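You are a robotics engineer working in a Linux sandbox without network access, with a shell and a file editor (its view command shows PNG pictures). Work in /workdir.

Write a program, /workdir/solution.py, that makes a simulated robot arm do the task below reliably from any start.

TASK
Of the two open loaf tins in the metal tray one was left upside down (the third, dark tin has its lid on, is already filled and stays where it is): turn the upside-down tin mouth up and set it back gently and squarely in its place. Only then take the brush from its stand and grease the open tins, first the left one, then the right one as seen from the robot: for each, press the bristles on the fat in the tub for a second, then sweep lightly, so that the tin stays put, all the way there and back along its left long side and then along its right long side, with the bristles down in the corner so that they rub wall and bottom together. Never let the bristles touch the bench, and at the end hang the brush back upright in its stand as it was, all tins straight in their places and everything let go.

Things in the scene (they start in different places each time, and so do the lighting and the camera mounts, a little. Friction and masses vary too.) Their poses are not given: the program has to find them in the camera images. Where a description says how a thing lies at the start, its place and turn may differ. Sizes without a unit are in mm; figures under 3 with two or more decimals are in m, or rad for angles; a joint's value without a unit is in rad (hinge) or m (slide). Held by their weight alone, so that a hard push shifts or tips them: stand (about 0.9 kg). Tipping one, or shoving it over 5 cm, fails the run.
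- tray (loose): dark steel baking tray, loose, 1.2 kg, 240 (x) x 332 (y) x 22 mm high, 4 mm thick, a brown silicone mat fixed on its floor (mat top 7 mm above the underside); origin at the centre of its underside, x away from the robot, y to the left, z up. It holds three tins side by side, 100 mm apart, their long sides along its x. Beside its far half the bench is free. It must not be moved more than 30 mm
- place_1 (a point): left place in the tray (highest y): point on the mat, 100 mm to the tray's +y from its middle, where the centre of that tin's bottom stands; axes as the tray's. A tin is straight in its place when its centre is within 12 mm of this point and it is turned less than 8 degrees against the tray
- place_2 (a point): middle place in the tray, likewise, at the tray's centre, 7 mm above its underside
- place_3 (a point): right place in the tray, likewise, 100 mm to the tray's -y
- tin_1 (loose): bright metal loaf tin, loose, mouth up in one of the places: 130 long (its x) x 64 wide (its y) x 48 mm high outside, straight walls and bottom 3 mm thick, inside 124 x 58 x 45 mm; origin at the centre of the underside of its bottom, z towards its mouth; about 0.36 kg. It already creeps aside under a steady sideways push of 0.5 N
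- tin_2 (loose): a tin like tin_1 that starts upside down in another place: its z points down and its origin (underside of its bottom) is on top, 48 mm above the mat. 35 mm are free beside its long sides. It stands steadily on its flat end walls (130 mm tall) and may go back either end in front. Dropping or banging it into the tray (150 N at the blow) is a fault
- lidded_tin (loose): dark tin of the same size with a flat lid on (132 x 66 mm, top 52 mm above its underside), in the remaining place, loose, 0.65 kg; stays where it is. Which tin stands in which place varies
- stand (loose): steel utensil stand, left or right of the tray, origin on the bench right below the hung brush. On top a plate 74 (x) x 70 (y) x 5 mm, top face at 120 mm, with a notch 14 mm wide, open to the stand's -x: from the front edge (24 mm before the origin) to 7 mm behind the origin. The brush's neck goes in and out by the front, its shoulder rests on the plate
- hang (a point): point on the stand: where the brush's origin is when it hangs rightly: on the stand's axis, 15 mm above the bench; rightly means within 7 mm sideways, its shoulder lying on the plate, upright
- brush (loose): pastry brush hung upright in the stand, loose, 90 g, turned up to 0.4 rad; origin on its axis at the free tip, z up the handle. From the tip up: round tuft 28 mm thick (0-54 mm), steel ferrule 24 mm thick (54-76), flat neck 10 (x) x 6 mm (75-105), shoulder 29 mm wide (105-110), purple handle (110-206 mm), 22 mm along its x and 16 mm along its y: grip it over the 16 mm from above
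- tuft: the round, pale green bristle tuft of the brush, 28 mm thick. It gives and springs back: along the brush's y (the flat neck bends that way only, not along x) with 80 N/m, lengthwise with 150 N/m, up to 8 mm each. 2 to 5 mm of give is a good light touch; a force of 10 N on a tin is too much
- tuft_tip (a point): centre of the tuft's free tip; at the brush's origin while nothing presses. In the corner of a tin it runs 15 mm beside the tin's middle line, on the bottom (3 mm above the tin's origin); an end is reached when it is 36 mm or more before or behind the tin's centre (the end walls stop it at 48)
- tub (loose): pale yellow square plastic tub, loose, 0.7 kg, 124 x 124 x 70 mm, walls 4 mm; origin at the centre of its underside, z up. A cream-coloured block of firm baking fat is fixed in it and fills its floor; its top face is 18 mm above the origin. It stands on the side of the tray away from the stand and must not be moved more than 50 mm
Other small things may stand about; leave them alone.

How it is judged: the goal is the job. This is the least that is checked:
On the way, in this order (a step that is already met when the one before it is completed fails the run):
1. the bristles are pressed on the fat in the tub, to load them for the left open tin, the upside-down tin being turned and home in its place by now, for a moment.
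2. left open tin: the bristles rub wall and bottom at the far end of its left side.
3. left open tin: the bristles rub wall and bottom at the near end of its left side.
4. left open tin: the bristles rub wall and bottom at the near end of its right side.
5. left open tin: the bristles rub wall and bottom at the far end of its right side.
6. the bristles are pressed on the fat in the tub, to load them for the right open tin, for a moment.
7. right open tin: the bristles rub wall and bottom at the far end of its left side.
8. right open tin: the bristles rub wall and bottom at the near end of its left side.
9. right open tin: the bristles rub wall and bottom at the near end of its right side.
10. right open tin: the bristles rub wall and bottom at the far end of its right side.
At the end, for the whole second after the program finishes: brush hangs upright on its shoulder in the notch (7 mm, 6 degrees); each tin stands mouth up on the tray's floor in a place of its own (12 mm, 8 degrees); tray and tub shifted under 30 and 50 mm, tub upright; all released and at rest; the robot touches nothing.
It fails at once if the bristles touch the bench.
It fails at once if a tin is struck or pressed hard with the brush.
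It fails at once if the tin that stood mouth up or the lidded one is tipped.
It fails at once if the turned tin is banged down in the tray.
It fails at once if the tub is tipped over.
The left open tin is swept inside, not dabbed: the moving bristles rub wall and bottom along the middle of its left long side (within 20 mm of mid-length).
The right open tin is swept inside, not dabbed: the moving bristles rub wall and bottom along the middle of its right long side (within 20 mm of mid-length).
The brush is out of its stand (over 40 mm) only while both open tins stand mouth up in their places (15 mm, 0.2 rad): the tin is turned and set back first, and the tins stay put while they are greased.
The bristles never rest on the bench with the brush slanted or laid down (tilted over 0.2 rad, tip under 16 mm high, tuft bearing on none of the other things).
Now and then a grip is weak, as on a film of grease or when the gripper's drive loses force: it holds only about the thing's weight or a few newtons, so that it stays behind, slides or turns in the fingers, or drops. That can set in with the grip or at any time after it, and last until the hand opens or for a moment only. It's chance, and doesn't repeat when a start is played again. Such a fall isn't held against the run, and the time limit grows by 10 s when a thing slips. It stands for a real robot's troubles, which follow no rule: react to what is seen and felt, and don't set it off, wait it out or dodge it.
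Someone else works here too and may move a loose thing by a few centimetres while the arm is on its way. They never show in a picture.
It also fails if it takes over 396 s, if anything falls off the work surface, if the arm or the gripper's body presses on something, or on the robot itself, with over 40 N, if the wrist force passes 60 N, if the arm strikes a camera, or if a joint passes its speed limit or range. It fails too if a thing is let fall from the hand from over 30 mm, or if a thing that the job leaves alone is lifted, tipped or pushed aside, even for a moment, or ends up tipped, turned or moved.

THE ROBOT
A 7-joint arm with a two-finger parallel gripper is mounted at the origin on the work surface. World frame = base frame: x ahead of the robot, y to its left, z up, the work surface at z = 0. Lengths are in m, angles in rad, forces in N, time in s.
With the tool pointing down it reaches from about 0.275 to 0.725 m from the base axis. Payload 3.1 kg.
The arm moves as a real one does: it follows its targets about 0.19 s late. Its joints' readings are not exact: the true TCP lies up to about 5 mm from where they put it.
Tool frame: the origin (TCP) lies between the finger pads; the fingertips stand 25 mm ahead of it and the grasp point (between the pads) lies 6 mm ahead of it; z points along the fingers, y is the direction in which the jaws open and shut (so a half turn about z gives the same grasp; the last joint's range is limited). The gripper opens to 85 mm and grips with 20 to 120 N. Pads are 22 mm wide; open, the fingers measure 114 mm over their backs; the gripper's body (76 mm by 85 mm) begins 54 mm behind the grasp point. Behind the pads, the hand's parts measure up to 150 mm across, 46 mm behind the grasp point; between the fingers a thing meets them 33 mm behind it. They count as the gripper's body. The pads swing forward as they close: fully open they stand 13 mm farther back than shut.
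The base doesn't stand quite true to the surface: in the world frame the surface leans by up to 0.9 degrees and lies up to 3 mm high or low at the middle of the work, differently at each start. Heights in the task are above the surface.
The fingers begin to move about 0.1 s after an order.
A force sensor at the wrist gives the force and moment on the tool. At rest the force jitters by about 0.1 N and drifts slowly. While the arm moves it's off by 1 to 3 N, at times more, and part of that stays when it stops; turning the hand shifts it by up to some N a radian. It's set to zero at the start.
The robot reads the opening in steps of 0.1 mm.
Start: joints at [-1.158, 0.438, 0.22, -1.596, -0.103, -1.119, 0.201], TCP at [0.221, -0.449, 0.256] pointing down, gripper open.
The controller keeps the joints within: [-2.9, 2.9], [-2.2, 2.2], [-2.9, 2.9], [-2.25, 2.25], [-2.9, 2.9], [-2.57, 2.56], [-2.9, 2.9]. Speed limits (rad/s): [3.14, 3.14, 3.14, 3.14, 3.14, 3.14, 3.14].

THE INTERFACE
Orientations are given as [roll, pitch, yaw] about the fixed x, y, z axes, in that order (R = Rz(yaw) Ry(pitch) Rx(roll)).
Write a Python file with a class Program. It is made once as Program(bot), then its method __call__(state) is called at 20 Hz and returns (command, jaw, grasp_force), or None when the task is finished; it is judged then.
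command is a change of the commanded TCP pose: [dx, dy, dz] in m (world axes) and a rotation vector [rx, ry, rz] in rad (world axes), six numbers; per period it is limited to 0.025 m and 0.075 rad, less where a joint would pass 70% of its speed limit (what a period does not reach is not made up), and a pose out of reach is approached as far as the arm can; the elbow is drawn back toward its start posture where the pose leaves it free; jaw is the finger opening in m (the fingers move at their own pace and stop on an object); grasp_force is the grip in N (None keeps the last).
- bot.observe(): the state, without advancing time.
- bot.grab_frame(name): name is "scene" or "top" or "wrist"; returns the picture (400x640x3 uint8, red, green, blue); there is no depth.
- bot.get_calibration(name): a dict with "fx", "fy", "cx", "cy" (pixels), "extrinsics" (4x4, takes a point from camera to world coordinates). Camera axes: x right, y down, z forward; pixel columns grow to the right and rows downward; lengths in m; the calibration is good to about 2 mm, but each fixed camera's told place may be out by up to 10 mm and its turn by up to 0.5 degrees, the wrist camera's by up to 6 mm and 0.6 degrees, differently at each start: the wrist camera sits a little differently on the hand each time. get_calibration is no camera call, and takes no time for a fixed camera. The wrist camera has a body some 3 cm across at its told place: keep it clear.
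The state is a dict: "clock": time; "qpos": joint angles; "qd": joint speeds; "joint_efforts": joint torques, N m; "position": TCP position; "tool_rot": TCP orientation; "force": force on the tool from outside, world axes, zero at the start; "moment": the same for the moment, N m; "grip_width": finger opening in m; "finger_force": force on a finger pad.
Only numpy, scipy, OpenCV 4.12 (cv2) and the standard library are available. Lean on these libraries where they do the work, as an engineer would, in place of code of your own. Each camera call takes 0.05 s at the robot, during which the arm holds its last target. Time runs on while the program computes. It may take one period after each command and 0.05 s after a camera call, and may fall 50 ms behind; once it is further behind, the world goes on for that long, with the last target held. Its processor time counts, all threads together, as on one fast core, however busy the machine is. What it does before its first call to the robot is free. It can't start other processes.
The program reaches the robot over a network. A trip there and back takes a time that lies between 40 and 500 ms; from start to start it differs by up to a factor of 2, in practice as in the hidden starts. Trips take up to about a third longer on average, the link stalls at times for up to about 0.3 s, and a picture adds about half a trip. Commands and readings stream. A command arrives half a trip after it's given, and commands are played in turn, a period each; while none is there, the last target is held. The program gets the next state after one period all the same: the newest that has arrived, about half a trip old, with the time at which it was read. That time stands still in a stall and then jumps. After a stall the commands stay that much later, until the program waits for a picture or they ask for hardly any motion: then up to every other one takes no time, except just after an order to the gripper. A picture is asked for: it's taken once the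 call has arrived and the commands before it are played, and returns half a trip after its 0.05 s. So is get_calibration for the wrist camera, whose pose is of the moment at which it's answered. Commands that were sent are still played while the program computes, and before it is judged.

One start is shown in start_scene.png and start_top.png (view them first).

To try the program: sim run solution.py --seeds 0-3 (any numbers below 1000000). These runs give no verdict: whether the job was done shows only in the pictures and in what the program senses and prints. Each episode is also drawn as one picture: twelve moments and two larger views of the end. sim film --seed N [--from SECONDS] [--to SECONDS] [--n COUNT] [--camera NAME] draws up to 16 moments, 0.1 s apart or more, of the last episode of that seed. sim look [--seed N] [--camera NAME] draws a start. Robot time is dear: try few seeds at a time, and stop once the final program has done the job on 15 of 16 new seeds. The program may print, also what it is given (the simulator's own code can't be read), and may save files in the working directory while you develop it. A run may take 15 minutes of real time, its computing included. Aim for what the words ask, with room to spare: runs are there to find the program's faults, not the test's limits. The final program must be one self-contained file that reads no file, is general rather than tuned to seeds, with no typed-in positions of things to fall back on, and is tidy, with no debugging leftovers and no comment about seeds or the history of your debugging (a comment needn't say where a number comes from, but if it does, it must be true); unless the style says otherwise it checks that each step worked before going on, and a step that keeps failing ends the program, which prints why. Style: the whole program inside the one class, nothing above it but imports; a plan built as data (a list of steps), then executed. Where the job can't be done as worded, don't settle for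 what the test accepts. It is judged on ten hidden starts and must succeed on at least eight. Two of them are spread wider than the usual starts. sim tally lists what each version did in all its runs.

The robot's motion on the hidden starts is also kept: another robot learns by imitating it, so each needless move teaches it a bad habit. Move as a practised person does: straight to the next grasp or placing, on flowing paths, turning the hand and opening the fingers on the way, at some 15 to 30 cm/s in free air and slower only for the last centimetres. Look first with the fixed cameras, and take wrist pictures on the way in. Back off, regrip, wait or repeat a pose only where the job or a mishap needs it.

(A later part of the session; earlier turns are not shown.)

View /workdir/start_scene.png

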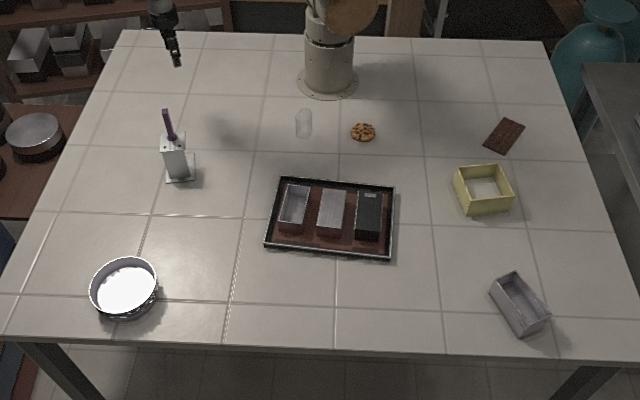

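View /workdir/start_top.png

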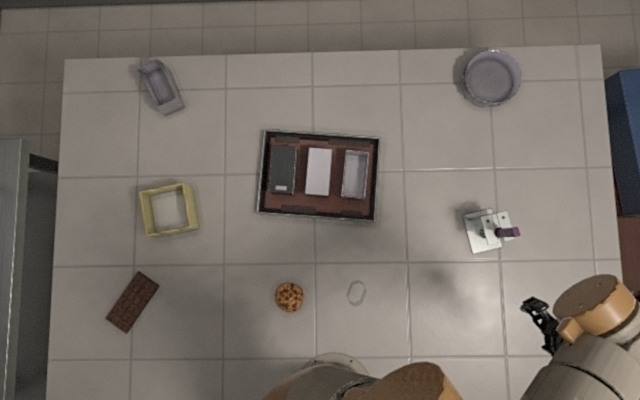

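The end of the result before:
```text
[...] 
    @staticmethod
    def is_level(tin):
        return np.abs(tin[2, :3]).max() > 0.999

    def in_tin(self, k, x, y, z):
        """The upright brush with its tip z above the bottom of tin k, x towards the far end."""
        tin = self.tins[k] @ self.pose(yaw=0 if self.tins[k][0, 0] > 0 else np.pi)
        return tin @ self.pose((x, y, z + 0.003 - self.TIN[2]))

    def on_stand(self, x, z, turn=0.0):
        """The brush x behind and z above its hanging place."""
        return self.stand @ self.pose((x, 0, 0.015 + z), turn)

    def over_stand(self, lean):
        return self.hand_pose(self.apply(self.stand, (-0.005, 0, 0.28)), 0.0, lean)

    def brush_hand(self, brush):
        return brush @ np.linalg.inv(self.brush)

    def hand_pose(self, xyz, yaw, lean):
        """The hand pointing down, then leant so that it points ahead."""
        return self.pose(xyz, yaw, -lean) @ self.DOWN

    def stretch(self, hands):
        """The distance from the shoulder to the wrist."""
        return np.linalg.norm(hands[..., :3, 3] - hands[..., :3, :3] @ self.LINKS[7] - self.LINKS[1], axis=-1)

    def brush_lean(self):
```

```bash
cd /workdir && cp solution.py v10_notes.py && sed -n 420,1180p solution.py | grep -n "" | sed -n '1,760p' | cut -d: -f2- | head -c 29000
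```

```bash
cd /workdir && sed -n '/def sort_tins/,/def outline/p' solution.py; awk 'length>120{print FNR": "length}' solution.py | wc -l; wc -l solution.py
```

```text
    def brush_lean(self):
        """The least lean of the hand on the brush that brings all the brushwork within reach."""
        tips = [self.apply(self.stand, (0, 0, 0.09)), self.apply(self.stand, (-0.06, 0, 0.135)),
                self.apply(self.tub, (0, 0, 0.1))]
        tips += [self.in_tin(k, x, 0, z)[:3, 3] for k in self.tins for x, z in ((0.045, 0), (-0.02, 0.09))]
        for lean in np.arange(0, 0.4, 0.02):
            hands = np.array([self.hand_pose(tip + (0, 0, self.GRIP_HEIGHT + 0.006), 0, lean) for tip in tips])
            if self.stretch(hands).max() < self.FARTHEST - 0.01:
                break
        return lean

    def obstacles(self, k, stand=True):
        """Everything but tin k, as (pose, half sizes) of boxes."""
        boxes = [(self.place(self.lidded), (0.066, 0.033, 0.028)),
                 (self.tub @ self.pose((0, 0, 0.035)), (0.064, 0.064, 0.038))] + stand * self.stand_boxes()
        boxes += [(tin, self.TIN) for j, tin in self.tins.items() if j != k]
        for s in (1, -1):
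            boxes += [(self.tray @ self.pose((s * 0.118, 0, 0.011)), (0.002, 0.166, 0.011)),
                      (self.tray @ self.pose((0, s * 0.164, 0.011)), (0.12, 0.002, 0.011))]
        return boxes

    def resting(self, k, face, half, eye, inset):
        """Where the top face of tin k, seen from eye, lies once the tin rests on what is under it."""
        ray, yaw = face[:3, 3] - eye, self.heading(face)
        grid = np.stack(np.meshgrid(*(np.linspace(inset - h, h - inset, round(h / 0.0017)) for h in half[:2]), [0]), -1).reshape(-1, 3)
        for _ in range(2):
            under = self.apply(face, grid - (0, 0, 2 * half[2]))
            ground = np.full(len(grid), self.tray[2, 3])
            for T, size in self.obstacles(k, stand=False) + [(self.tray, (0.116, 0.162, self.MAT))]:
                inside = (np.abs((under - T[:3, 3]) @ T[:3, :2]) <= size[:2]).all(1)
                ground[inside] = np.maximum(ground[inside], T[2, 3] + size[2])
            a, b, c = linprog((0, 0, 1), -(grid + (0, 0, 1)), -ground, bounds=(None, None)).x
            face = self.pose((0, 0, 0), yaw, -np.arcsin(np.clip(a, -0.6, 0.6)), np.arcsin(np.clip(b, -0.6, 0.6)))
            face[:3, 3] = eye + ray * (c + 2 * half[2] * face[2, 2] - eye[2]) / ray[2]
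        return face

    def stand_boxes(self):
        """The stand and the brush in it, with room for the error of a first sighting."""
        return [(self.stand @ self.pose((0.01, 0, 0.06)), (0.062, 0.062, 0.07)),
                (self.stand @ self.pose((0, 0, 0.12)), (0.033, 0.033, 0.112))]

    def clearance(self, points, boxes):
        gap = np.full(points.shape[:-1], np.inf)
        for T, half in boxes:
            outside = np.maximum(np.abs((points - T[:3, 3]) @ T[:3, :3]) - half, 0)
            gap = np.minimum(gap, np.sqrt((outside ** 2).sum(-1)))
        return gap

    def strain(self, hands, boxes, leeway=0.0):
        """How awkward hand poses are: infinite where out of reach or in collision."""
        cost = np.full(hands.shape[:-2], np.inf)
        radial = np.arctan2(hands[..., 1, 3], hands[..., 0, 3])
        twist = np.abs((self.hand_yaw(hands) - radial + np.pi) % (2 * np.pi) - np.pi)
        stretch = self.stretch(hands)
        higher = hands.copy()
        higher[..., 2, 3] = np.maximum(higher[..., 2, 3], self.CARRY_HEIGHT)
        slack = np.minimum(np.minimum(stretch, self.stretch(higher)) - self.NEAREST,
                           self.FARTHEST - np.maximum(stretch, self.stretch(higher))) + leeway
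        fine = (slack > 0) & (twist < 2.2) & (hands[..., 2, 2] < -0.22) & (np.abs(hands[..., 2, 1]) < 0.6)
        balls = hands[fine][:, None, :3, 3] + self.HAND[:, :3] @ hands[fine][:, :3, :3].transpose(0, 2, 1)
        room = np.minimum(self.clearance(balls, boxes), balls[..., 2] - self.tray[2, 3]) - self.HAND[:, 3]
        cost[fine] = np.where(room.min(1) > 0,
                              np.exp(-slack[fine] / 0.015) + np.exp(-room[:, 6:].min(1) / 0.02)
                              + np.maximum(twist[fine] - 1.6, 0) + 2 * np.maximum(0.7 + hands[fine][:, 2, 2], 0), np.inf)
        return cost

    @staticmethod
    def hand_yaw(hands):
        return np.arctan2(hands[..., 0, 1], -hands[..., 1, 1])

    def effort(self, a, b):
        """Roughly the seconds from hand poses a to hand poses b."""
        turn = np.abs(self.hand_yaw(a) - self.hand_yaw(b))
        return np.linalg.norm(a[..., :3, 3] - b[..., :3, 3], axis=-1) / 0.2 + 0.4 * turn

    def tin_grips(self):
        """Hand poses in a tin's frame: across two opposite walls near an end, slanting in over the edge."""
        grips = []
        for roll, end, slant, flip in itertools.product(range(4), (0, np.pi), np.radians([15, 21, 27, 33, 39, 45]), (0, np.pi)):
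            point = (-0.041, 0, self.TIN[2 - roll % 2] - 0.015)
            grips.append(self.pose(roll=roll * np.pi / 2) @ self.pose(yaw=end) @ self.hand_pose(point, 0, slant)
                         @ self.pose((0, 0, -0.006), flip))
        return np.array(grips)

    def standing_poses(self, k, boxes):
        """Free poses of tin k on its end: in its own place, or on bare bench next to the tray."""
        spots = [(x, self.PLACES[k] * 0.95, self.MAT) for x in (-0.066, -0.033, 0, 0.033, 0.066)]
        beside = [(x, y, 0) for x in (-0.06, 0, 0.06) for y in (0.225, -0.225)]
        before = [(-0.175, y, 0) for y in (-0.15, -0.075, 0, 0.075, 0.15)]
        spots += [spot for spot in beside + before if self.is_bare(self.tray @ self.pose(spot))]
        spots = [s for s in spots if self.clearance(self.apply(self.tray, np.add(s, (0, 0, 0.01))), boxes) > 0.047]
        upright = np.array([self.pose((0, 0, self.TIN[0]), yaw, pitch) for pitch in (np.pi / 2, -np.pi / 2)
                            for yaw in np.arange(0, 2 * np.pi, np.pi / 16)])
        return np.concatenate([self.tray @ self.pose(spot) @ upright for spot in spots])

    def is_bare(self, spot):
        """Whether the first top picture shows plain bench at a spot, clear of the robot's foot."""
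        patch = cv2.medianBlur(self.flatten(self.bench, spot, (0.04, 0.04), 0.004), 5)
        return spot[0, 3] > 0.36 and np.ptp(patch, axis=(0, 1)).max() < 0.3 * patch.mean()

    def options(self, k, boxes, held):
        """Ways to bring tin k home, the easiest first: lists of one or two (grip, goal) moves.

        With a grip held that has slipped, the first move is the one that tips the tin least.
        """
        tin, every = self.tins[k], self.tin_grips()
        first = every if held is None else held[None]
        take = self.strain(tin @ first, boxes) if held is None else np.zeros(1)
        first, take = first[np.isfinite(take)], take[np.isfinite(take)]
        take = take + 0.5 * self.effort(self.last_pose(), tin @ first)

        def cost(goals):
            tipping = 0 if held is None else np.where(goals[:, None, 2, :3] @ tin[2, :3] > 0.5, 0, 20)
            ends = goals[:, None] @ first
            return take + tipping + self.strain(ends, boxes, 0.02 * (held is not None)) + self.effort(tin @ first, ends)

        homes = np.array([self.place(k) @ self.pose(yaw=yaw) for yaw in (0, np.pi)])
        laid = homes if held is None or tin[2, 2] > 0 else homes @ self.pose(roll=np.pi)
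        direct = [[(first[g], laid[h])] for h, g in self.cheapest(cost(laid))]
        upright = held is not None and abs(tin[2, 0]) > 0.7
        yield from () if upright else direct
        lay = self.strain(homes[:, None] @ every, boxes)
        h, second = np.nonzero(np.isfinite(lay))
        stands = self.standing_poses(k, boxes)
        put, retake = stands[:, None] @ first, stands[:, None] @ every[second]
        back = lay[h, second] + self.strain(retake, boxes) + self.effort(retake, homes[h] @ every[second])
        there = cost(stands)
        total = there[:, :, None] + back[:, None] + self.effort(put[:, :, None], retake[:, None])
        for s, g, j in self.cheapest(total):
            yield [(first[g], stands[s]), (every[second[j]], homes[h[j]])]
        yield from direct if upright else ()
        for s, g in self.cheapest(there) if held is not None else ():
            yield [(first[g], stands[s])]

    @staticmethod
    def cheapest(costs, count=30):
        """Indices of finite costs, rising, and ever more thinly sampled so that they differ."""
        order = np.argsort(costs, axis=None)[:np.isfinite(costs).sum()]
        ranks = np.unique(np.geomspace(1, len(order), count).astype(int)) - 1 if len(order) else []
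        return [np.unravel_index(order[rank], costs.shape) for rank in ranks]

    def rehearse(self, k, moves, boxes, holding):
        """Play moves on the arm model; returns the least margin to joint limits and obstacles, in metres."""
        tin, at, q, leaving, margin = self.tins[k], self.target, self.state["qpos"], self.exit, np.inf
        for grip, goal in moves:
            hand, end = tin @ grip, goal @ grip
            way = self.carry_route(hand, end, holding) + [(end, 0.03)]
            if not holding:
                way = leaving + self.route(leaving[-1][0] if leaving else self.matrix(at), self.look_pose(tin, hand)) + [(hand, 0.05)] + way
            points, _, joints, balls = self.pace(at, q, way)
            room = np.minimum(self.clearance(balls[..., :3], boxes), balls[..., 2]) - balls[..., 3]
            margin = min(margin, room.min(), 0.1 * (self.RANGES - np.abs(joints)).min(), 0.03 * (-joints[:, 3].max() - 0.25))
            tin, at, q, leaving, holding = goal, points[-1], joints[-1], [(self.raised(end, 0.06), 0.05)], False
        return margin

    def choose_move(self, k, held=None):
        """The grip on tin k and the pose to bring it to: home if possible, else on its end for a regrasp."""
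        boxes, best = self.obstacles(k), (0.0, None)
        for moves in self.options(k, boxes, held):
            if best[1] and len(moves) != len(best[1]):
                break
            margin = self.rehearse(k, moves, boxes, held is not None)
            self.note("option", len(moves), margin)
            if margin > best[0]:
                best = (margin, moves)
            if margin > 0.006:
                break
        remedy = [("nudge_tin", k), ("find_tin", k)] if held is None else [("lower_tin", k), ("find_tin", k)]
        self.require(best[1], "there is no clear way to bring the tin home", remedy)
        return best[1][0]

    def look_pose(self, tin, hand):
        """A pose on the way in to a grip from which the wrist camera has the tin in view."""
        standing = abs(tin[2, 0]) > 0.7
        return self.raised(hand @ self.pose((0, 0, -0.035)), 0.055) if standing else self.raised(hand, 0.11)

    def overview_pose(self, k, spot):
        """An easy pose from which the wrist camera has a spot and its surroundings in view."""
        radial = np.arctan2(spot[1], spot[0])
        hands = np.array([self.hand_pose((*spot[:2], 0.03), radial + turn, 0.2 + lean) @ self.pose((-0.02, 0, -back))
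                          for back in (0.2, 0.26) for turn in self.fan(0.5, 0.5) for lean in self.fan(0.7, 0.1)])
        strain = self.strain(hands, self.obstacles(k))
        self.require(np.isfinite(strain.min()), "the tin is out of reach")
        return hands[np.argmax(strain < strain.min() + 0.1)]

    def route(self, start, goal):
        """Waypoints for the empty hand: upright through a big turn, over the brush, and clear of the shoulder."""
        a, b = self.coordinates(start), self.coordinates(goal)
        share = np.linspace(0, 1, 12)[1:-1]
        via = a + share[:, None] * (b - a)
        if abs(a[5] - b[5]) > 1.5 or a[4] * b[4] < -0.2:
            via[:, 2] += 0.02 * np.sin(np.pi * share)
        if abs(a[5] - b[5]) > 1.5:
            via[:, 4] *= 1 - 0.8 * np.sin(np.pi * share) ** 2
        elif abs(b[4]) > abs(a[4]):
            via[:, 4] = a[4] + share ** 2 * (b[4] - a[4])
        via = self.bowed(via, start, goal)
        hump = np.sin(np.pi * share)[:, None, None] ** 0.6 * (0, 0, 1)
        balls = np.array([self.apply(self.matrix(point), self.HAND[:, :3]) for point in via])
        lifts = np.arange(0, 0.15, 0.02)
        room = [(self.clearance(balls + lift * hump, self.stand_boxes()) - self.HAND[:, 3]).min() for lift in lifts]
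        via[:, :3] += lifts[np.argmax(np.minimum(room, 0.02))] * hump[:, 0]
        return [(self.matrix(point), self.FAST) for point in via] + [(goal, self.FAST)]

    def bowed(self, via, start, goal):
        """Evenly spaced points between two poses, bent outwards if the wrist would pass near the shoulder."""
        bow = np.sin(np.pi * np.linspace(0, 1, len(via) + 2)[1:-1])
        least = min(self.NEAREST + 0.05, self.stretch(start), self.stretch(goal))
        short = max(((least - self.stretch(np.array([self.matrix(point) for point in via]))) / bow).max(), 0)
        via[:, :2] *= 1 + 1.2 * short * bow[:, None] / np.linalg.norm(via[:, :2], axis=1, keepdims=True)
        return via

    def carry_route(self, start, end, lifted=False):
        """Waypoints that lift a tin so high that it would clear its neighbours hanging, and turn it over its goal."""
        a, b = self.coordinates(start), self.coordinates(end)
        height = self.CARRY_HEIGHT + self.tray[2, 3]
        a[2], b[2] = max(height, a[2] + 0.01), max(height, b[2] + 0.03)
        a[4] += 0.25 * (b[4] - a[4]) * (start[2, 3] < 0.08)
        lift = [] if lifted else [(self.raised(start, 0.012), 0.06), (self.raised(start, 0.04), 0.16)]
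        return lift + [(self.matrix(a), 0.2), (self.matrix(b), 0.2)]

    def brush_route(self, brush):
        """Waypoints that bring the held brush to a pose, rising first if it is down in something."""
        height = (self.last_pose() @ self.brush)[2, 3] - self.tray[2, 3]
        if height < 0.08:
            self.exit = self.exit + [(self.raised(self.last_pose(), 0.1 - height), self.NEAR)]
        start, goal = self.last_pose(), self.brush_hand(brush)
        via = self.bowed(np.linspace(self.coordinates(start), self.coordinates(goal), 6)[1:-1], start, goal)
        return [(self.matrix(point), self.FAST) for point in via] + [(goal, self.FAST)]

    def last_pose(self):
        """Where the hand will be once it has left the last place of work."""
        return self.exit[-1][0] if self.exit else self.matrix(self.target)

    # ---------------------------------------------------------------- motion

    def tool(self):
        return self.pose(self.state["position"], *self.state["tool_rot"][::-1])

    def coordinates(self, hand):
        """x, y, z, roll, pitch, yaw of a hand pose, counted from pointing down."""
        return np.r_[hand[:3, 3], Rotation.from_matrix((hand @ self.DOWN)[:3, :3]).as_euler("xyz")]

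    def matrix(self, coordinates):
        return self.pose(coordinates[:3], *coordinates[:2:-1]) @ self.DOWN

    def raised(self, T, height):
        return self.pose((0, 0, height)) @ T

    def arm(self, q):
        """The TCP's pose, the Jacobian and the joints' places at joint angles q."""
        R, p, places, axes = np.eye(3), np.zeros(3), np.zeros((7, 3)), np.zeros((7, 3))
        for i in range(7):
            places[i] = p = p + R @ self.LINKS[i]
            axes[i] = R @ self.AXES[i]
            R = R @ cv2.Rodrigues(self.AXES[i] * q[i])[0]
        p = p + R @ self.LINKS[7]
        return p, R * (-1, -1, 1), np.vstack([np.cross(axes, p - places).T, axes.T]), places

    def follow(self, q, position, rotation, seconds):
        """The joint angles with which the controller reaches a nearby pose, and the joints' places."""
        pull = self.ELBOW_PULL * min(seconds, 1.0) * (self.posture - q)
        for _ in range(2):
            p, R, J, places = self.arm(q)
            error = np.r_[position - p, cv2.Rodrigues(rotation @ R.T)[0].ravel()]
            q = q + pull + J.T @ np.linalg.solve(J @ J.T + 1e-5 * np.eye(6), error - J @ pull)
            pull = 0 * pull
        return q, places

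    def pace(self, start, q, waypoints):
        """Timed coordinates along waypoints, with the joint angles and the balls that enclose arm and hand."""
        points, times, joints, balls = [start], [0.0], [], []
        hand = self.matrix(start)
        q, _ = self.follow(q, hand[:3, 3], hand[:3, :3], 0)
        for hand, speed in waypoints:
            a, b = points[-1], self.coordinates(hand)
            length, turn = np.linalg.norm(b[:3] - a[:3]), np.linalg.norm(b[3:] - a[3:])
            count = int(max(length / 0.05, turn / 0.2)) + 1
            seconds = max(length / speed, turn / 1.25, abs(b[4] - a[4]) / 0.85, 1e-4) / count
            leg = np.linspace(a, b, count + 1)[1:]
            for point, R in zip(leg, Rotation.from_euler("xyz", leg[:, 3:]).as_matrix() * (1, -1, -1)):
                before = q
                q, places = self.follow(q, point[:3], R, seconds)
                points.append(point)
                times.append(times[-1] + max(seconds, min(np.abs(q - before).max() / 1.6, 1.0)))
                joints.append(q)
                forearm = places[4] + np.linspace(0, 1, 6)[:, None] * (places[5] - places[4])
                balls.append(np.r_[np.c_[forearm, [0.075] * 6], np.c_[point[:3] + self.HAND[6:, :3] @ R.T, self.HAND[6:, 3]]])
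        return np.array(points), np.array(times), np.array(joints), np.array(balls)

    def trajectory(self, waypoints):
        """One set of coordinates per period along the waypoints, with rounded corners and gentle ends."""
        points, times, _, _ = self.pace(self.target, self.state["qpos"], waypoints)
        kernel = np.hanning(12)[1:-1]
        clock = np.arange(2 - len(kernel), times[-1] / self.PERIOD + len(kernel)) * self.PERIOD
        return np.stack([np.convolve(np.interp(clock, times, axis), kernel / kernel.sum(), "valid")
                         for axis in points.T], axis=1)

    def step_to(self, coordinates):
        turn = Rotation.from_euler("xyz", coordinates[3:]) * Rotation.from_euler("xyz", self.target[3:]).inv()
        command = np.r_[coordinates[:3] - self.target[:3], turn.as_rotvec()]
        self.target = coordinates
        return command

    def travel(self, waypoints, airborne=np.inf):
        """Leave the last place of work and follow the waypoints.

        Brakes if the grip gives way, or if the upward force rises well above its airborne reading.
        """
        if self.rested:
            self.rested = False
            self.align_target()
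        path, self.exit = self.trajectory(self.exit + waypoints), []
        for coordinates in path:
            if self.held and self.grip_changed():
                stride = coordinates - self.target
                for share in (0.6, 0.3):
                    yield self.step_to(self.target + share * stride)
                raise self.Slip("the grip gives way")
            if self.state["force"][2] > airborne + 9:
                yield self.step_to(np.r_[self.target[:2], self.state["position"][2] - 0.001, self.target[3:]])
                return
            yield self.step_to(coordinates)

    def grip_state(self):
        if self.state["grip_width"] < self.grip_width - 0.006:
            return self.EMPTY
        return self.SLACK if self.state["finger_force"] < 0.6 * self.FORCE else self.FIRM

    def grip_changed(self):
        """Whether the grip has newly gone slack or empty, or the pads have sunk in further, as after sliding."""
        state, width = self.grip_state(), self.state["grip_width"]
        slid = state == self.FIRM and width < self.grip_width - 0.00018
        changed = slid or state > self.grip_noted
        self.grip_noted = max(state, self.grip_noted)
        self.grip_width = width if slid else self.grip_width
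        return changed

    def resting_force(self):
        """The upward force on the tool, averaged over two readings."""
        earlier, self.state = self.state, self.bot.observe()
        return (earlier["force"][2] + self.state["force"][2]) / 2

    def settle(self):
        """Wait until the arm has caught up with its target."""
        for count in range(30):
            before = self.state
            yield np.zeros(6)
            passed = self.state["clock"] - before["clock"]
            speed = np.linalg.norm(self.state["position"] - before["position"]) / max(passed, 0.01)
            if passed > 0 and speed < 0.012 and (count > 15 or np.linalg.norm(self.state["position"] - self.target[:3]) < 0.003):
                return

    def look(self):
        yield from self.settle()
        return self.wrist_view()

    def align_target(self):
        """With the arm at rest, take up what the controller dropped of the commands."""
        self.state = self.bot.observe()
        error = self.coordinates(self.tool()) - self.target
        self.note("rest", (error * 1000).round(1).tolist(), np.abs(self.state["qd"]).max())
        if np.abs(self.state["qd"]).max() < 0.03:
            self.target = self.target + error * (1.0 if np.linalg.norm(error[:3]) > 0.003 else 0.3)

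    def wait(self, seconds):
        for _ in range(round(seconds / self.PERIOD)):
            yield np.zeros(6)

    def close(self, thing, width, give=0.0, remedy=()):
        """Close the fingers softly on a thing of a known width; opens them again if it is not held.

        The pads swing forward as they squeeze, which the hand can take up by rising by give.
        """
        self.jaw = width + 0.005
        yield from self.wait(0.25)
        for gap in (0.0032, 0.0014, -0.0004):
            self.jaw = width + gap
            yield self.step_to(self.target + (0, 0, give / 3, 0, 0, 0))
        self.jaw = 0.0
        for _ in range(round((self.delay + 1.0) / self.PERIOD)):
            before = self.state["grip_width"]
            yield np.zeros(6)
            if self.state["finger_force"] > 0.9 * self.FORCE and before - self.state["grip_width"] < 0.0001:
                break
        self.note("closed", self.state["grip_width"], self.state["finger_force"])
        self.held, self.grip_width, self.grip_noted = thing, self.state["grip_width"], self.FIRM
        there = abs(self.grip_width - width) < 0.004
        if not there or self.grip_state() != self.FIRM:
            yield from self.release(self.OPEN)
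            self.exit = [] if there else [(self.raised(self.last_pose(), 0.06), 0.18)]
            raise self.Setback(f"the fingers do not get hold of the {thing}", () if there else remedy)

    def release(self, opening):
        self.jaw, self.held = opening, None
        yield from self.wait(0.5)

    def set_down(self, k, goal, margin):
        """Lower the held tin to margin above its goal, feel for the ground, and let go."""
        hand, airborne = goal @ np.linalg.inv(self.tin_in_hand), self.resting_force()
        yield from self.travel([(self.raised(hand, margin + 0.022), 0.2), (self.raised(hand, margin), 0.045)], airborne)
        landed = yield from self.feel_down(margin + 0.01, airborne)
        self.note("touch", (self.state["position"][2] - hand[2, 3]) * 1000)
        if not landed or self.state["position"][2] > hand[2, 3] + 0.025:
            raise self.Slip("the tin does not meet the ground where it should")
        yield from self.release(self.OPEN)
        self.tins[k] = self.tool() @ self.tin_in_hand
        self.note("set", self.tins[k], goal)
        self.exit = [(self.raised(self.last_pose(), 0.06), 0.18)]

    def feel_down(self, depth, airborne, haste=1.0):
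        """Creep down until the held tin bears; slowly, as the touch is felt late and the arm is stiff."""
        bearing = min(self.state["force"][2] + 2.5, airborne + 5)
        yield from self.settle()
        step = haste * self.TOUCH / self.delay * self.PERIOD
        for _ in range(round(depth / step)):
            if self.state["force"][2] > bearing:
                yield self.step_to(self.target + (0, 0, max(self.state["position"][2] - self.target[2], 0), 0, 0, 0))
                return True
            yield self.step_to(self.target - (0, 0, step, 0, 0, 0))
        return False

    # ---------------------------------------------------------------- seeing the things

    def calibrate_wrist(self):
        """Find how the wrist camera sits on the hand from where it sees the open finger pads."""
        picture = self.bot.grab_frame("wrist")
        asked = self.bot.observe()["clock"]
        self.lens = self.bot.get_calibration("wrist")
        self.state = self.bot.observe()
        self.delay = 0.2 + np.clip(self.state["clock"] - asked, 0.05, 0.7)
        self.note("delay", self.delay)
        told = np.linalg.inv(self.tool()) @ self.lens["extrinsics"]
        view = self.make_view(picture, self.lens, told)
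        view.hidden[345:] = 1
        pads = [(self.box((-10, 10), (s * 42.8, s * 50.3), (-24, 10)), self.GREY, -1) for s in (1, -1)]
        backs = [self.box((-22, 0), (s * 52, s * 70), (-24, 4)) for s in (1, -1)]
        guesses = [self.pose((x, y, 0)) for x in (-0.003, 0.002) for y in (-0.0025, 0.0025)]
        shift, quality = self.best_fit(self.masked(view, backs), pads, guesses, self.spread(0.005, 0.005, 0.002, 0.002),
                                       (14, 9, 5, 3, 2))
        self.note("mount", shift, quality)
        self.require(quality > 0.4, "the wrist camera does not see the fingers")
        self.mount = np.linalg.inv(shift) @ told

    def sort_tins(self, top):
        """Tell the lidded tin by its darkness, and the upside-down one by its plain top."""
        shades = [np.median(self.flatten(top, self.raised(self.place(k), self.TIN[2]), (0.05, 0.022), 0.002).mean(2))
                  for k in range(3)]
        self.lidded = int(np.argmin(shades))
        self.tins = {k: self.place(k) for k in range(3) if k != self.lidded}
        seen = {k: self.spot_tin(top, place, 0.012)[0] for k, place in self.tins.items()}
        turned = min(seen, key=lambda k: self.hollowness(top, seen[k]))
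        self.tins[turned] = seen[turned] @ self.pose(roll=np.pi)
        self.note("sort", shades, [self.hollowness(top, t) for t in seen.values()])

    def spot_tin(self, top, place, span):
        tin, _ = self.search(top, self.tin_top, place, (span, span), 0.24, 0.06, 0.002)
        return self.fit(top, self.tin_top, tin, self.spread(0.01, 0.0001, 0.001, 0.1), (3, 2, 2))

    def hollowness(self, view, tin):
        """How much a tin's +z face varies in shade: little for a bottom, much for a mouth."""
        face = self.flatten(view, tin @ self.pose((0, 0, self.TIN[2])), (0.06, 0.027), 0.0015).mean(2)
        return np.abs(face - cv2.GaussianBlur(face, (0, 0), 5)).mean() / face.mean()

    def tin_faces(self, view, tin):
        """The outer faces of a tin that the camera sees."""
        eye = self.apply(np.linalg.inv(tin), view.T[:3, 3])
        return [(self.tin_body[self.tin_body[:, i] * eye[i] > 0], self.GREY, 0)
                for i in range(3) if abs(eye[i]) > self.TIN[i] + 0.005]

    def tin_edges(self, view, tin):
        mouth_in_view = self.apply(np.linalg.inv(tin), view.T[:3, 3])[2] > self.TIN[2] + 0.005
        return self.tin_faces(view, tin) + self.tin_mouth * int(mouth_in_view)

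    def see_tin(self, view, k):
        """Refine the pose of a tin that is about to be gripped."""
        tin = self.tins[k]
        if abs(tin[2, 2]) > 0.999 and np.linalg.norm((tin - self.place(k))[:3, 3]) < 0.015:
            self.see_level_tin(view, k, 0.05, [("find_tin", k)])
            self.shift_tray(self.pose((self.tins[k] - tin)[:3, 3]))
            self.see_tray(view)
            return
        tilt = 0.005 if self.is_level(tin) else 0.02
        guesses = self.scan(view, self.tin_edges, [tin], (0.008, 0.01, 0.01), 0.001)
        tin, quality = self.best_fit(view, self.tin_edges, guesses, self.spread(0.003, 0.003, tilt, 0.02))
        self.note("standing", np.linalg.inv(self.tins[k]) @ tin, quality)
        self.require(quality > 0.65, "the tin is not where it was", [("find_tin", k)])
        self.tins[k] = tin

    def shift_tray(self, shift):
        """Move the tray in mind, and with it the tins that are not being handled."""
        self.tray = shift @ self.tray
        for k in self.tins.keys() - {self.moving}:
            self.tins[k] = shift @ self.tins[k]

    def see_tray(self, view):
        """Follow the tray if its rim is clearly seen somewhere else."""
        fits, spread = [], self.spread(0.01, 0.0001, 0.001, 0.05)
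        for guess in (self.tray, self.search(view, self.tray_rim, self.tray, (0.06, 0.06), 0.24, 0.04, 0.004)[0]):
            tins = [self.apply(guess @ self.pose((0, y, self.MAT + self.TIN[2])), self.lidded_body) for y in self.PLACES]
            fits.append(self.fit(self.masked(view, tins), self.tray_rim, guess, spread, (7, 4, 3, 2)))
        (_, as_thought), (tray, quality) = fits
        self.note("tray", np.linalg.inv(self.tray) @ tray, as_thought, quality)
        if quality > max(0.68, as_thought + (0.3 if self.held else 0.1)) and self.distance(tray, self.tray) > 0.012:
            self.shift_tray(tray @ np.linalg.inv(self.tray))
```

```text
    def sort_tins(self, top):
        """Tell the lidded tin by its darkness, and the upside-down one by its plain top."""
        shades = [np.median(self.flatten(top, self.raised(self.place(k), self.TIN[2]), (0.05, 0.022), 0.002).mean(2))
                  for k in range(3)]
        self.lidded = int(np.argmin(shades))
        self.tins = {k: self.place(k) for k in range(3) if k != self.lidded}
        seen = {k: self.spot_tin(top, place, 0.012)[0] for k, place in self.tins.items()}
        turned = min(seen, key=lambda k: self.hollowness(top, seen[k]))
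        self.tins[turned] = seen[turned] @ self.pose(roll=np.pi)
        self.note("sort", shades, [self.hollowness(top, t) for t in seen.values()])

    def spot_tin(self, top, place, span):
        tin, _ = self.search(top, self.tin_top, place, (span, span), 0.24, 0.06, 0.002)
        return self.fit(top, self.tin_top, tin, self.spread(0.01, 0.0001, 0.001, 0.1), (3, 2, 2))

    def hollowness(self, view, tin):
        """How much a tin's +z face varies in shade: little for a bottom, much for a mouth."""
        face = self.flatten(view, tin @ self.pose((0, 0, self.TIN[2])), (0.06, 0.027), 0.0015).mean(2)
        return np.abs(face - cv2.GaussianBlur(face, (0, 0), 5)).mean() / face.mean()

    def tin_faces(self, view, tin):
        """The outer faces of a tin that the camera sees."""
        eye = self.apply(np.linalg.inv(tin), view.T[:3, 3])
        return [(self.tin_body[self.tin_body[:, i] * eye[i] > 0], self.GREY, 0)
                for i in range(3) if abs(eye[i]) > self.TIN[i] + 0.005]

    def tin_edges(self, view, tin):
        mouth_in_view = self.apply(np.linalg.inv(tin), view.T[:3, 3])[2] > self.TIN[2] + 0.005
        return self.tin_faces(view, tin) + self.tin_mouth * int(mouth_in_view)

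    def see_tin(self, view, k):
        """Refine the pose of a tin that is about to be gripped."""
        tin = self.tins[k]
        if abs(tin[2, 2]) > 0.999 and np.linalg.norm((tin - self.place(k))[:3, 3]) < 0.015:
            self.see_level_tin(view, k, 0.05, [("find_tin", k)])
            self.shift_tray(self.pose((self.tins[k] - tin)[:3, 3]))
            self.see_tray(view)
            return
        tilt = 0.005 if self.is_level(tin) else 0.02
        guesses = self.scan(view, self.tin_edges, [tin], (0.008, 0.01, 0.01), 0.001)
        tin, quality = self.best_fit(view, self.tin_edges, guesses, self.spread(0.003, 0.003, tilt, 0.02))
        self.note("standing", np.linalg.inv(self.tins[k]) @ tin, quality)
        self.require(quality > 0.65, "the tin is not where it was", [("find_tin", k)])
        self.tins[k] = tin

    def shift_tray(self, shift):
        """Move the tray in mind, and with it the tins that are not being handled."""
        self.tray = shift @ self.tray
        for k in self.tins.keys() - {self.moving}:
            self.tins[k] = shift @ self.tins[k]

    def see_tray(self, view):
        """Follow the tray if its rim is clearly seen somewhere else."""
        fits, spread = [], self.spread(0.01, 0.0001, 0.001, 0.05)
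        for guess in (self.tray, self.search(view, self.tray_rim, self.tray, (0.06, 0.06), 0.24, 0.04, 0.004)[0]):
            tins = [self.apply(guess @ self.pose((0, y, self.MAT + self.TIN[2])), self.lidded_body) for y in self.PLACES]
            fits.append(self.fit(self.masked(view, tins), self.tray_rim, guess, spread, (7, 4, 3, 2)))
        (_, as_thought), (tray, quality) = fits
        self.note("tray", np.linalg.inv(self.tray) @ tray, as_thought, quality)
        if quality > max(0.68, as_thought + (0.3 if self.held else 0.1)) and self.distance(tray, self.tray) > 0.012:
            self.shift_tray(tray @ np.linalg.inv(self.tray))

    def seen_goal(self, view, k, goal):
        """The goal of a held tin, brought along if it is the tin's place and the tray is seen to have moved."""
        before = self.tray
        if np.linalg.norm(goal[:3, 3] - self.place(k)[:3, 3]) < 0.01:
            view = self.masked(view, [self.apply(self.tins[k], self.tin_body)] + self.fingers())
            self.see_tray(view)
        return self.tray @ np.linalg.inv(before) @ goal

    def see_level_tin(self, view, k, span, remedy=()):
        """Update the pose of a tin that lies flat within span of where it is thought to be."""
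        upside_down = self.tins[k][2, 2] < 0
        guesses = [self.pose(self.tins[k][:3, 3], self.heading(self.tins[k]))]
        if span:
            guesses.append(self.search(view, self.tin_top, guesses[0], (span, span), 0.3, 0.05, 0.002)[0])
        spread = self.spread(0.01, 0.008, 0.002, 0.05)
        guesses = [self.fit(view, self.tin_top, guess, spread, (6, 4, 3))[0] for guess in guesses]
        parts = self.tin_top + ([] if upside_down else self.tin_mouth)
        tin, quality = self.best_fit(view, parts, guesses, spread, (2, 2))
        self.note("tin", k, tin, quality)
        self.require(quality > 0.5, "the tin is not to be seen", remedy)
        self.tins[k] = tin @ self.pose(roll=np.pi * upside_down)

    def see_held_tin(self, view, k):
        """Update how the tin sits in the hand; returns the angle by which it has turned, infinite if unknown."""
        if self.grip_state() == self.EMPTY:
            return np.inf
        pads, best = self.pose((0, 0, 0.006)), (None, 0.62)
        for most, sideways, give in ((0, [0], 0.008), (0.35, [-0.014, 0, 0.014], 0.04), (1.5, [-0.014, 0, 0.014], 0.06)):
            poses = [view.tool @ pads @ self.pose(pitch=pitch) @ np.linalg.inv(pads) @ self.tin_in_hand @ self.pose(slide)
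                     for pitch in self.fan(most, 0.1)
                     for slide in itertools.product((-0.016, 0, 0.016), (0,), sideways)]
            guesses = self.scan(view, self.tin_edges, poses, (0.008, 0.001, 0.008), 0.001 + 0.0005 * most, 6 + round(8 * most))
            spread = np.array([0.003, 0.001, 0.003, 0.004, give, 0.004])
            fit = self.best_fit(view, self.tin_edges, guesses, spread, (5, 4, 3, 2), view.tool[:3, :3])
            self.note("held", np.linalg.inv(view.tool @ self.tin_in_hand) @ fit[0], fit[1])
            if fit[1] > best[1] + 0.05:
                best = fit
            if best[1] > 0.76:
                break
        if best[0] is None:
            return np.inf
        turn = self.angle(view.tool @ self.tin_in_hand, best[0])
        self.tins[k], self.tin_in_hand = best[0], np.linalg.inv(view.tool) @ best[0]
        return turn

    def see_stray_tin(self, view, k, spot):
        """Find a tin near a spot, however it has come to rest; returns whether it is there."""
        if np.linalg.norm((spot - self.tray[:3, 3])[:2]) < 0.25:
            self.see_tray(view)
        things = [self.apply(T, self.box(*[(-1000, 1000)] * 3) * half) for T, half in self.obstacles(k)[:-4]]
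        view, eye, found = self.masked(view, things), view.T[:3, 3], []
        for rest, lift in itertools.product((self.pose(), self.pose(roll=np.pi / 2), self.pose(pitch=np.pi / 2)), (0.004, 0.025)):
            half = np.abs(rest[:3, :3]) @ self.TIN
            plane = self.pose((*spot[:2], self.tray[2, 3] + lift + 2 * half[2]))
            found += [(score, face, self.pose((0, 0, -half[2])) @ rest, half) for score, face in self.rectangles(view, plane, half[:2])]
        guesses = []
        for _, face, body, half in sorted(found, key=lambda item: -item[0])[:10]:
            face, _ = self.fit(view, [(self.box((-1000, 1000), (-1000, 1000), (0,)) * half, self.GREY, 0)], face, self.spread(0.01, 0.01, 0.1, 0.1), (5, 3))
            poses = [self.resting(k, face, half, eye, inset) @ body for inset in (0.008, 0.001, -0.005)]
            guesses += [self.scan(view, self.tin_faces, [pose], (0.006, 0.006, 0.002), 0.002, 1)[0] for pose in poses]
        tin, quality = self.best_fit(view, self.tin_faces, guesses, self.spread(0.005, 0.003, 0.004, 0.05), (4, 3, 2, 2))
        self.note("stray", tin, quality)
        if quality < 0.62 + min(0.16, 1.5 * np.linalg.norm((tin[:3, 3] - spot)[:2])):
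            return False
        sight = eye - tin[:3, 3]
        facing, away = (tin, tin @ self.pose(roll=np.pi))[::1 if tin[:3, 2] @ sight > 0 else -1]
        if facing[:3, 2] @ sight > self.TIN[2] + 0.25 * np.linalg.norm(sight):
            self.note("hollow", self.hollowness(view, facing))
            self.tins[k] = facing if self.hollowness(view, facing) > 0.035 else away
        else:
            self.tins[k] = facing if facing[:3, 2] @ self.tins[k][:3, 2] > 0 else away
        return True

    def new_spot(self, top, k, tried):
        """Where the top picture differs most from the first one, other than at the places tried."""
        plane, cell = self.pose((0.5, 0, 0.04)), 0.004
        first = self.bench.image.copy()
        home = self.first_tray @ self.pose((0, self.PLACES[k], self.MAT + self.TIN[2]))
        mat = self.flatten(self.bench, self.first_tray @ self.pose((0.085, 0, self.MAT)), (0.008, 0.12), cell)
        first[self.cover(top, [self.apply(home, self.tin_body)], 2) > 0] = np.median(mat, axis=(0, 1))
        change = np.abs(cv2.GaussianBlur(top.image - first, (0, 0), 1.0)).max(2)
        change = self.flatten(top, plane, (0.36, 0.6), cell, np.clip((change - 0.04) / 0.06, 0, 1))
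        x, y = np.indices(change.shape) * cell + (plane[:2, 3] - (0.36, 0.6))[:, None, None]
        for spot, radius in [(spot, 0.1) for spot in tried] + [(self.tub[:3, 3], 0.09), (self.stand[:3, 3], 0.06)]:
            change[np.hypot(x - spot[0], y - spot[1]) < radius] = 0
        score = cv2.GaussianBlur(change, (0, 0), 0.03 / cell) / (1 + np.hypot(x - self.tins[k][0, 3], y - self.tins[k][1, 3]))
        self.note("spot", x.flat[score.argmax()], y.flat[score.argmax()], score.max())
        return np.array([x.flat[score.argmax()], y.flat[score.argmax()], 0])

    def see_tub(self, view):
        tub, _ = self.search(view, self.tub_rim, self.tub, (0.07, 0.07), 0.77, 0.07, 0.003)
        tub, quality = self.fit(view, self.tub_rim[:1], tub, self.spread(0.02, 0.008, 0.005, 0.1), (8, 5, 3, 2))
        self.note("tub", tub, quality)
        self.require(quality > 0.4, "the tub is not to be seen")
        self.tub = tub

    def spot_stand(self, top):
        """The stand's rough place, from where the brush's handle best covers the purple in the top picture."""
        red, green, blue = cv2.split(cv2.GaussianBlur(top.image, (0, 0), 1.0))
        purple = (np.minimum(red, blue) - green) / (green + 0.15)
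        _, peak, _, pixel = cv2.minMaxLoc(cv2.GaussianBlur(purple, (0, 0), 1.0))
        self.require(peak > 0.07, "the brush is not in sight")
        ray = top.T[:3, :3] @ np.r_[(pixel - top.c) / top.f, 1]
        stands = [self.pose((*(top.T[:3, 3] + ray * (height - top.T[2, 3]) / ray[2])[:2], 0))
                  for height in np.arange(0.07, 0.24, 0.01)]
        covered = [self.cover(top, [self.apply(stand, self.handle + (0, 0, 0.015))], 0) > 0 for stand in stands]
        return stands[np.argmax([np.minimum(purple[mask], 0.3 * peak).mean() for mask in covered])]

    def see_hung_brush(self, view):
        """The pose of the brush in its stand; updates the stand too."""
        top = [(self.handle[self.handle[:, 2] > 0.2], self.PURPLE, 1)]
        brush, _ = self.search(view, top, self.pose(self.stand[:3, 3] + (0, 0, 0.015)), (0.07, 0.07), 1.4, 0.2, 0.0015)
        stand, _ = self.search(view, self.screws, self.pose(brush[:3, 3] - (0, 0, 0.015)), (0.015, 0.015), 0.9, 0.06, 0.001)
        self.fit_stand(view, stand)
        collar = [(self.collar, self.DARK_PURPLE, 1, self.handle)]
        poses = [self.on_stand(0, 0, turn) for turn in self.fan(0.4, 0.4)]
        guesses = self.scan(view, collar, poses, (0.01, 0.005, 0), 0.001)
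        brush, centred = self.best_fit(view, collar, guesses, self.spread(0.003, 0.0001, 0.0001, 0.0001))
        turns = [self.pose(brush[:3, 3], self.heading(self.stand) + turn) for turn in self.fan(0.6, 0.2)]
        brush, turned = self.best_fit(view, [(self.handle, self.DARK_PURPLE, 1, self.collar)], turns,
                                      self.spread(0.0002, 0.0002, 0.004, 0.15), (5, 4, 2))
        brush = self.pose(brush[:3, 3], self.heading(brush))
        self.note("collar", np.linalg.inv(self.stand) @ brush, 0, centred, turned)
        self.require(centred > 0.7 and turned > 0.5, "the brush does not hang in its stand")
        return brush

    def fit_stand(self, view, stand):
        spread = self.spread(0.01, 0.006, 0.002, 0.1)
        stand, quality = self.fit(view, self.screws, stand, spread, (4, 3, 2))
        self.require(quality > 0.6, "the stand is not to be seen")
        view = self.masked(view, [self.apply(stand, self.drum(15, (120, 221)))])
        self.stand, _ = self.fit(view, self.plate + 6 * self.screws, stand, spread, (3, 2, 2))
        self.note("plate", self.stand, quality)

    def see_stand(self, view, span):
        self.fit_stand(view, self.search(view, self.screws, self.stand, (span, span), 7 * span, 0.04, 0.001)[0])

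    def fit_brush(self, view, guess, free, span, swing=0.0):
        """The held brush in the tool frame; it slides between the pads and swings about them.

        Only a free tuft is looked at. How far out the brush sits comes out a few millimetres wrong, but always alike.
        """
        pivot = self.pose((0, 0, self.GRIP_HEIGHT))
        handle, collar, ferrule, tuft = (part - pivot[:3, 3] for part in (self.handle, self.collar, self.ferrule, self.tuft))
        parts = 2 * [(handle, self.DARK_PURPLE, 1, collar)] + [(collar, self.DARK_PURPLE, 1, handle)]
        parts += [(tuft, self.GREEN, 1, handle, collar, ferrule)] if free else []
        pads = [self.apply(view.tool, self.box((-13, 13), (s * 7, s * 24), (-45, 26))) for s in (1, -1)]
        view = Bag(**{**vars(view), "hidden": self.cover(view, pads, 1)})
        poses = [view.tool @ guess @ pivot @ self.pose(pitch=pitch) for pitch in self.fan(swing, 0.025)]
        guesses = self.scan(view, parts, poses, span, 0.001) if any(span) else poses
        spread = np.array([0.002, 0.001, 0.002, 0.006, 0.005 + swing / 50, 0.001])
        brush, quality = self.best_fit(view, parts, guesses, spread, (5, 4, 3, 2), poses[0][:3, :3])
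        return np.linalg.inv(view.tool) @ brush @ np.linalg.inv(pivot), quality

    def along_sight(self, brush, like):
        """A brush pose in the tool frame, moved along the line of sight until it sits as far out as another."""
        sight = brush[:3, 3] - self.mount[:3, 3]
        return self.pose(sight * ((like - brush)[:3, 3] @ like[:3, 2]) / (sight @ like[:3, 2])) @ brush

    def see_gripped_brush(self, view):
        """Learn how the brush sits in the hand while its shoulder still lies on the stand."""
        self.see_stand(view, 0.012)
        height = self.on_stand(0, 0)[2, 3] - (view.tool @ self.brush)[2, 3]
        expected = self.brush @ self.pose((0, 0, height))
        self.brush_seen, quality = self.fit_brush(view, expected, False, (0.008, 0.001, 0.007))
        self.note("gripped", expected, np.linalg.inv(expected) @ self.brush_seen, quality)
        self.require(quality > 0.5, "the brush does not sit between the fingers")
        self.brush = self.along_sight(self.brush_seen, expected)

    def check_held_brush(self, view, free=True):
        """See that the brush has not moved in the fingers; if it has, what it did last is done again."""
        seen, quality = self.fit_brush(view, self.brush_seen, free, (0, 0, 0))
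        slid, better = self.fit_brush(view, self.brush_seen, free, (0.006, 0, 0.012))
        if better > quality + 0.12:
            seen, quality = slid, better
        marks = np.array([(0.014, 0, 0), (0.014, 0, 0.11), (-0.011, 0, 0.206)])[0 if free else 1:]
        rows = [self.project(view, self.apply(view.tool @ brush, marks))[:, 1] for brush in (seen, self.brush_seen)]
        self.note("brush in hand", np.linalg.inv(self.brush_seen) @ seen, quality, better, (rows[0] - rows[1]).round(1))
        redo, self.in_doubt = self.in_doubt, []
        if quality < 0.45 or np.abs(rows[0] - rows[1]).max() > 3.2:
            raise self.Slip("the brush has moved in the fingers", redo and self.REGRIP + redo)
        if free:
            self.brush = self.along_sight(seen, self.brush)

    def see_slipped_brush(self, view):
        """Find anew how the brush sits in the hand."""
        tip = (view.tool @ self.brush)[:3, 3]
        free = tip[2] > self.tray[2, 3] + 0.045
        seen, quality = self.fit_brush(view, self.brush_seen, free, (0.004, 0.001, 0.03))
        if quality < 0.75:
            swung, better = self.fit_brush(view, self.brush_seen, free, (0.004, 0.001, 0.03), 0.5)
            if better > quality + 0.08:
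                seen, quality = swung, better
        self.note("slipped", np.linalg.inv(self.brush_seen) @ seen, quality)
        self.require(quality > 0.45, "the brush is not to be seen in the hand")
        self.brush, self.brush_seen = seen @ np.linalg.inv(self.brush_seen) @ self.brush, seen

    # ---------------------------------------------------------------- pictures and edge fitting

    def make_view(self, picture, lens, T):
        image = picture.astype(np.float32) / self.white
        return Bag(image=image, T=T, f=np.array([lens["fx"], lens["fy"]]), c=np.array([lens["cx"], lens["cy"]]),
                   gradient=[cv2.Sobel(image, -1, dx, 1 - dx, scale=0.125) for dx in (1, 0)],
                   hidden=np.zeros(image.shape[:2], np.uint8))

    def top_view(self, picture):
        lens = self.bot.get_calibration("top")
        return self.make_view(picture, lens, lens["extrinsics"])

    def wrist_view(self):
        """A wrist picture with the arm at rest; what the hand and a held brush hide is masked out."""
        picture = self.bot.grab_frame("wrist")
        self.state, self.rested = self.bot.observe(), True
        view = self.make_view(picture, self.lens, self.tool() @ self.mount)
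        view.tool = self.tool()
        solids = self.fingers(pads=self.held != "tin")
        if self.held == "brush":
            solids += [self.apply(view.tool @ self.brush, part) for part in (self.handle, self.collar, self.tuft)]
        return self.masked(view, solids, 4)

    def fingers(self, pads=True):
        """Solids that enclose the palm, the knuckles and, if asked, the pads."""
        gap = 500 * self.state["grip_width"]
        tip = 24 - 13 * (gap / 42.5) ** 2
        solids = [self.box((-30, 34), (-30, 30), (-80, -72))]
        for s in (1, -1):
            solids.append(np.r_[self.box((-20, 20), (s * 4, s * 60), (-80,)),
                                self.box((-20, 20), (s * (gap - 1), s * (gap + 45)), (tip - 52,))])
            solids += pads * [self.box((-11, 11), (s * gap, s * (gap + 15)), (tip - 44, tip)),
                              self.box((-14, 14), (s * (gap + 6), s * (gap + 30)), (tip - 50, tip - 36))]
        return [self.apply(self.tool(), solid) for solid in solids]

    def project(self, view, points):
        p = (points - view.T[:3, 3]) @ view.T[:3, :3]
        return p[..., :2] / np.maximum(p[..., 2:], 0.01) * view.f + view.c

    def cover(self, view, solids, grow=3):
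        """The mask of the pixels that convex solids take up."""
        mask = np.zeros(view.image.shape[:2], np.uint8)
        for solid in solids:
            cv2.fillConvexPoly(mask, cv2.convexHull(self.project(view, solid).round().astype(np.int32)), 1)
        return cv2.dilate(mask, np.ones((2 * grow + 1,) * 2, np.uint8))

    def masked(self, view, solids, grow=3):
        """The view with what lies behind the solids left out."""
        return Bag(**{**vars(view), "hidden": view.hidden | self.cover(view, solids, grow)})

    def outline(self, view, parts, T, hidden, spacing=4.0):
22
1373 solution.py
```

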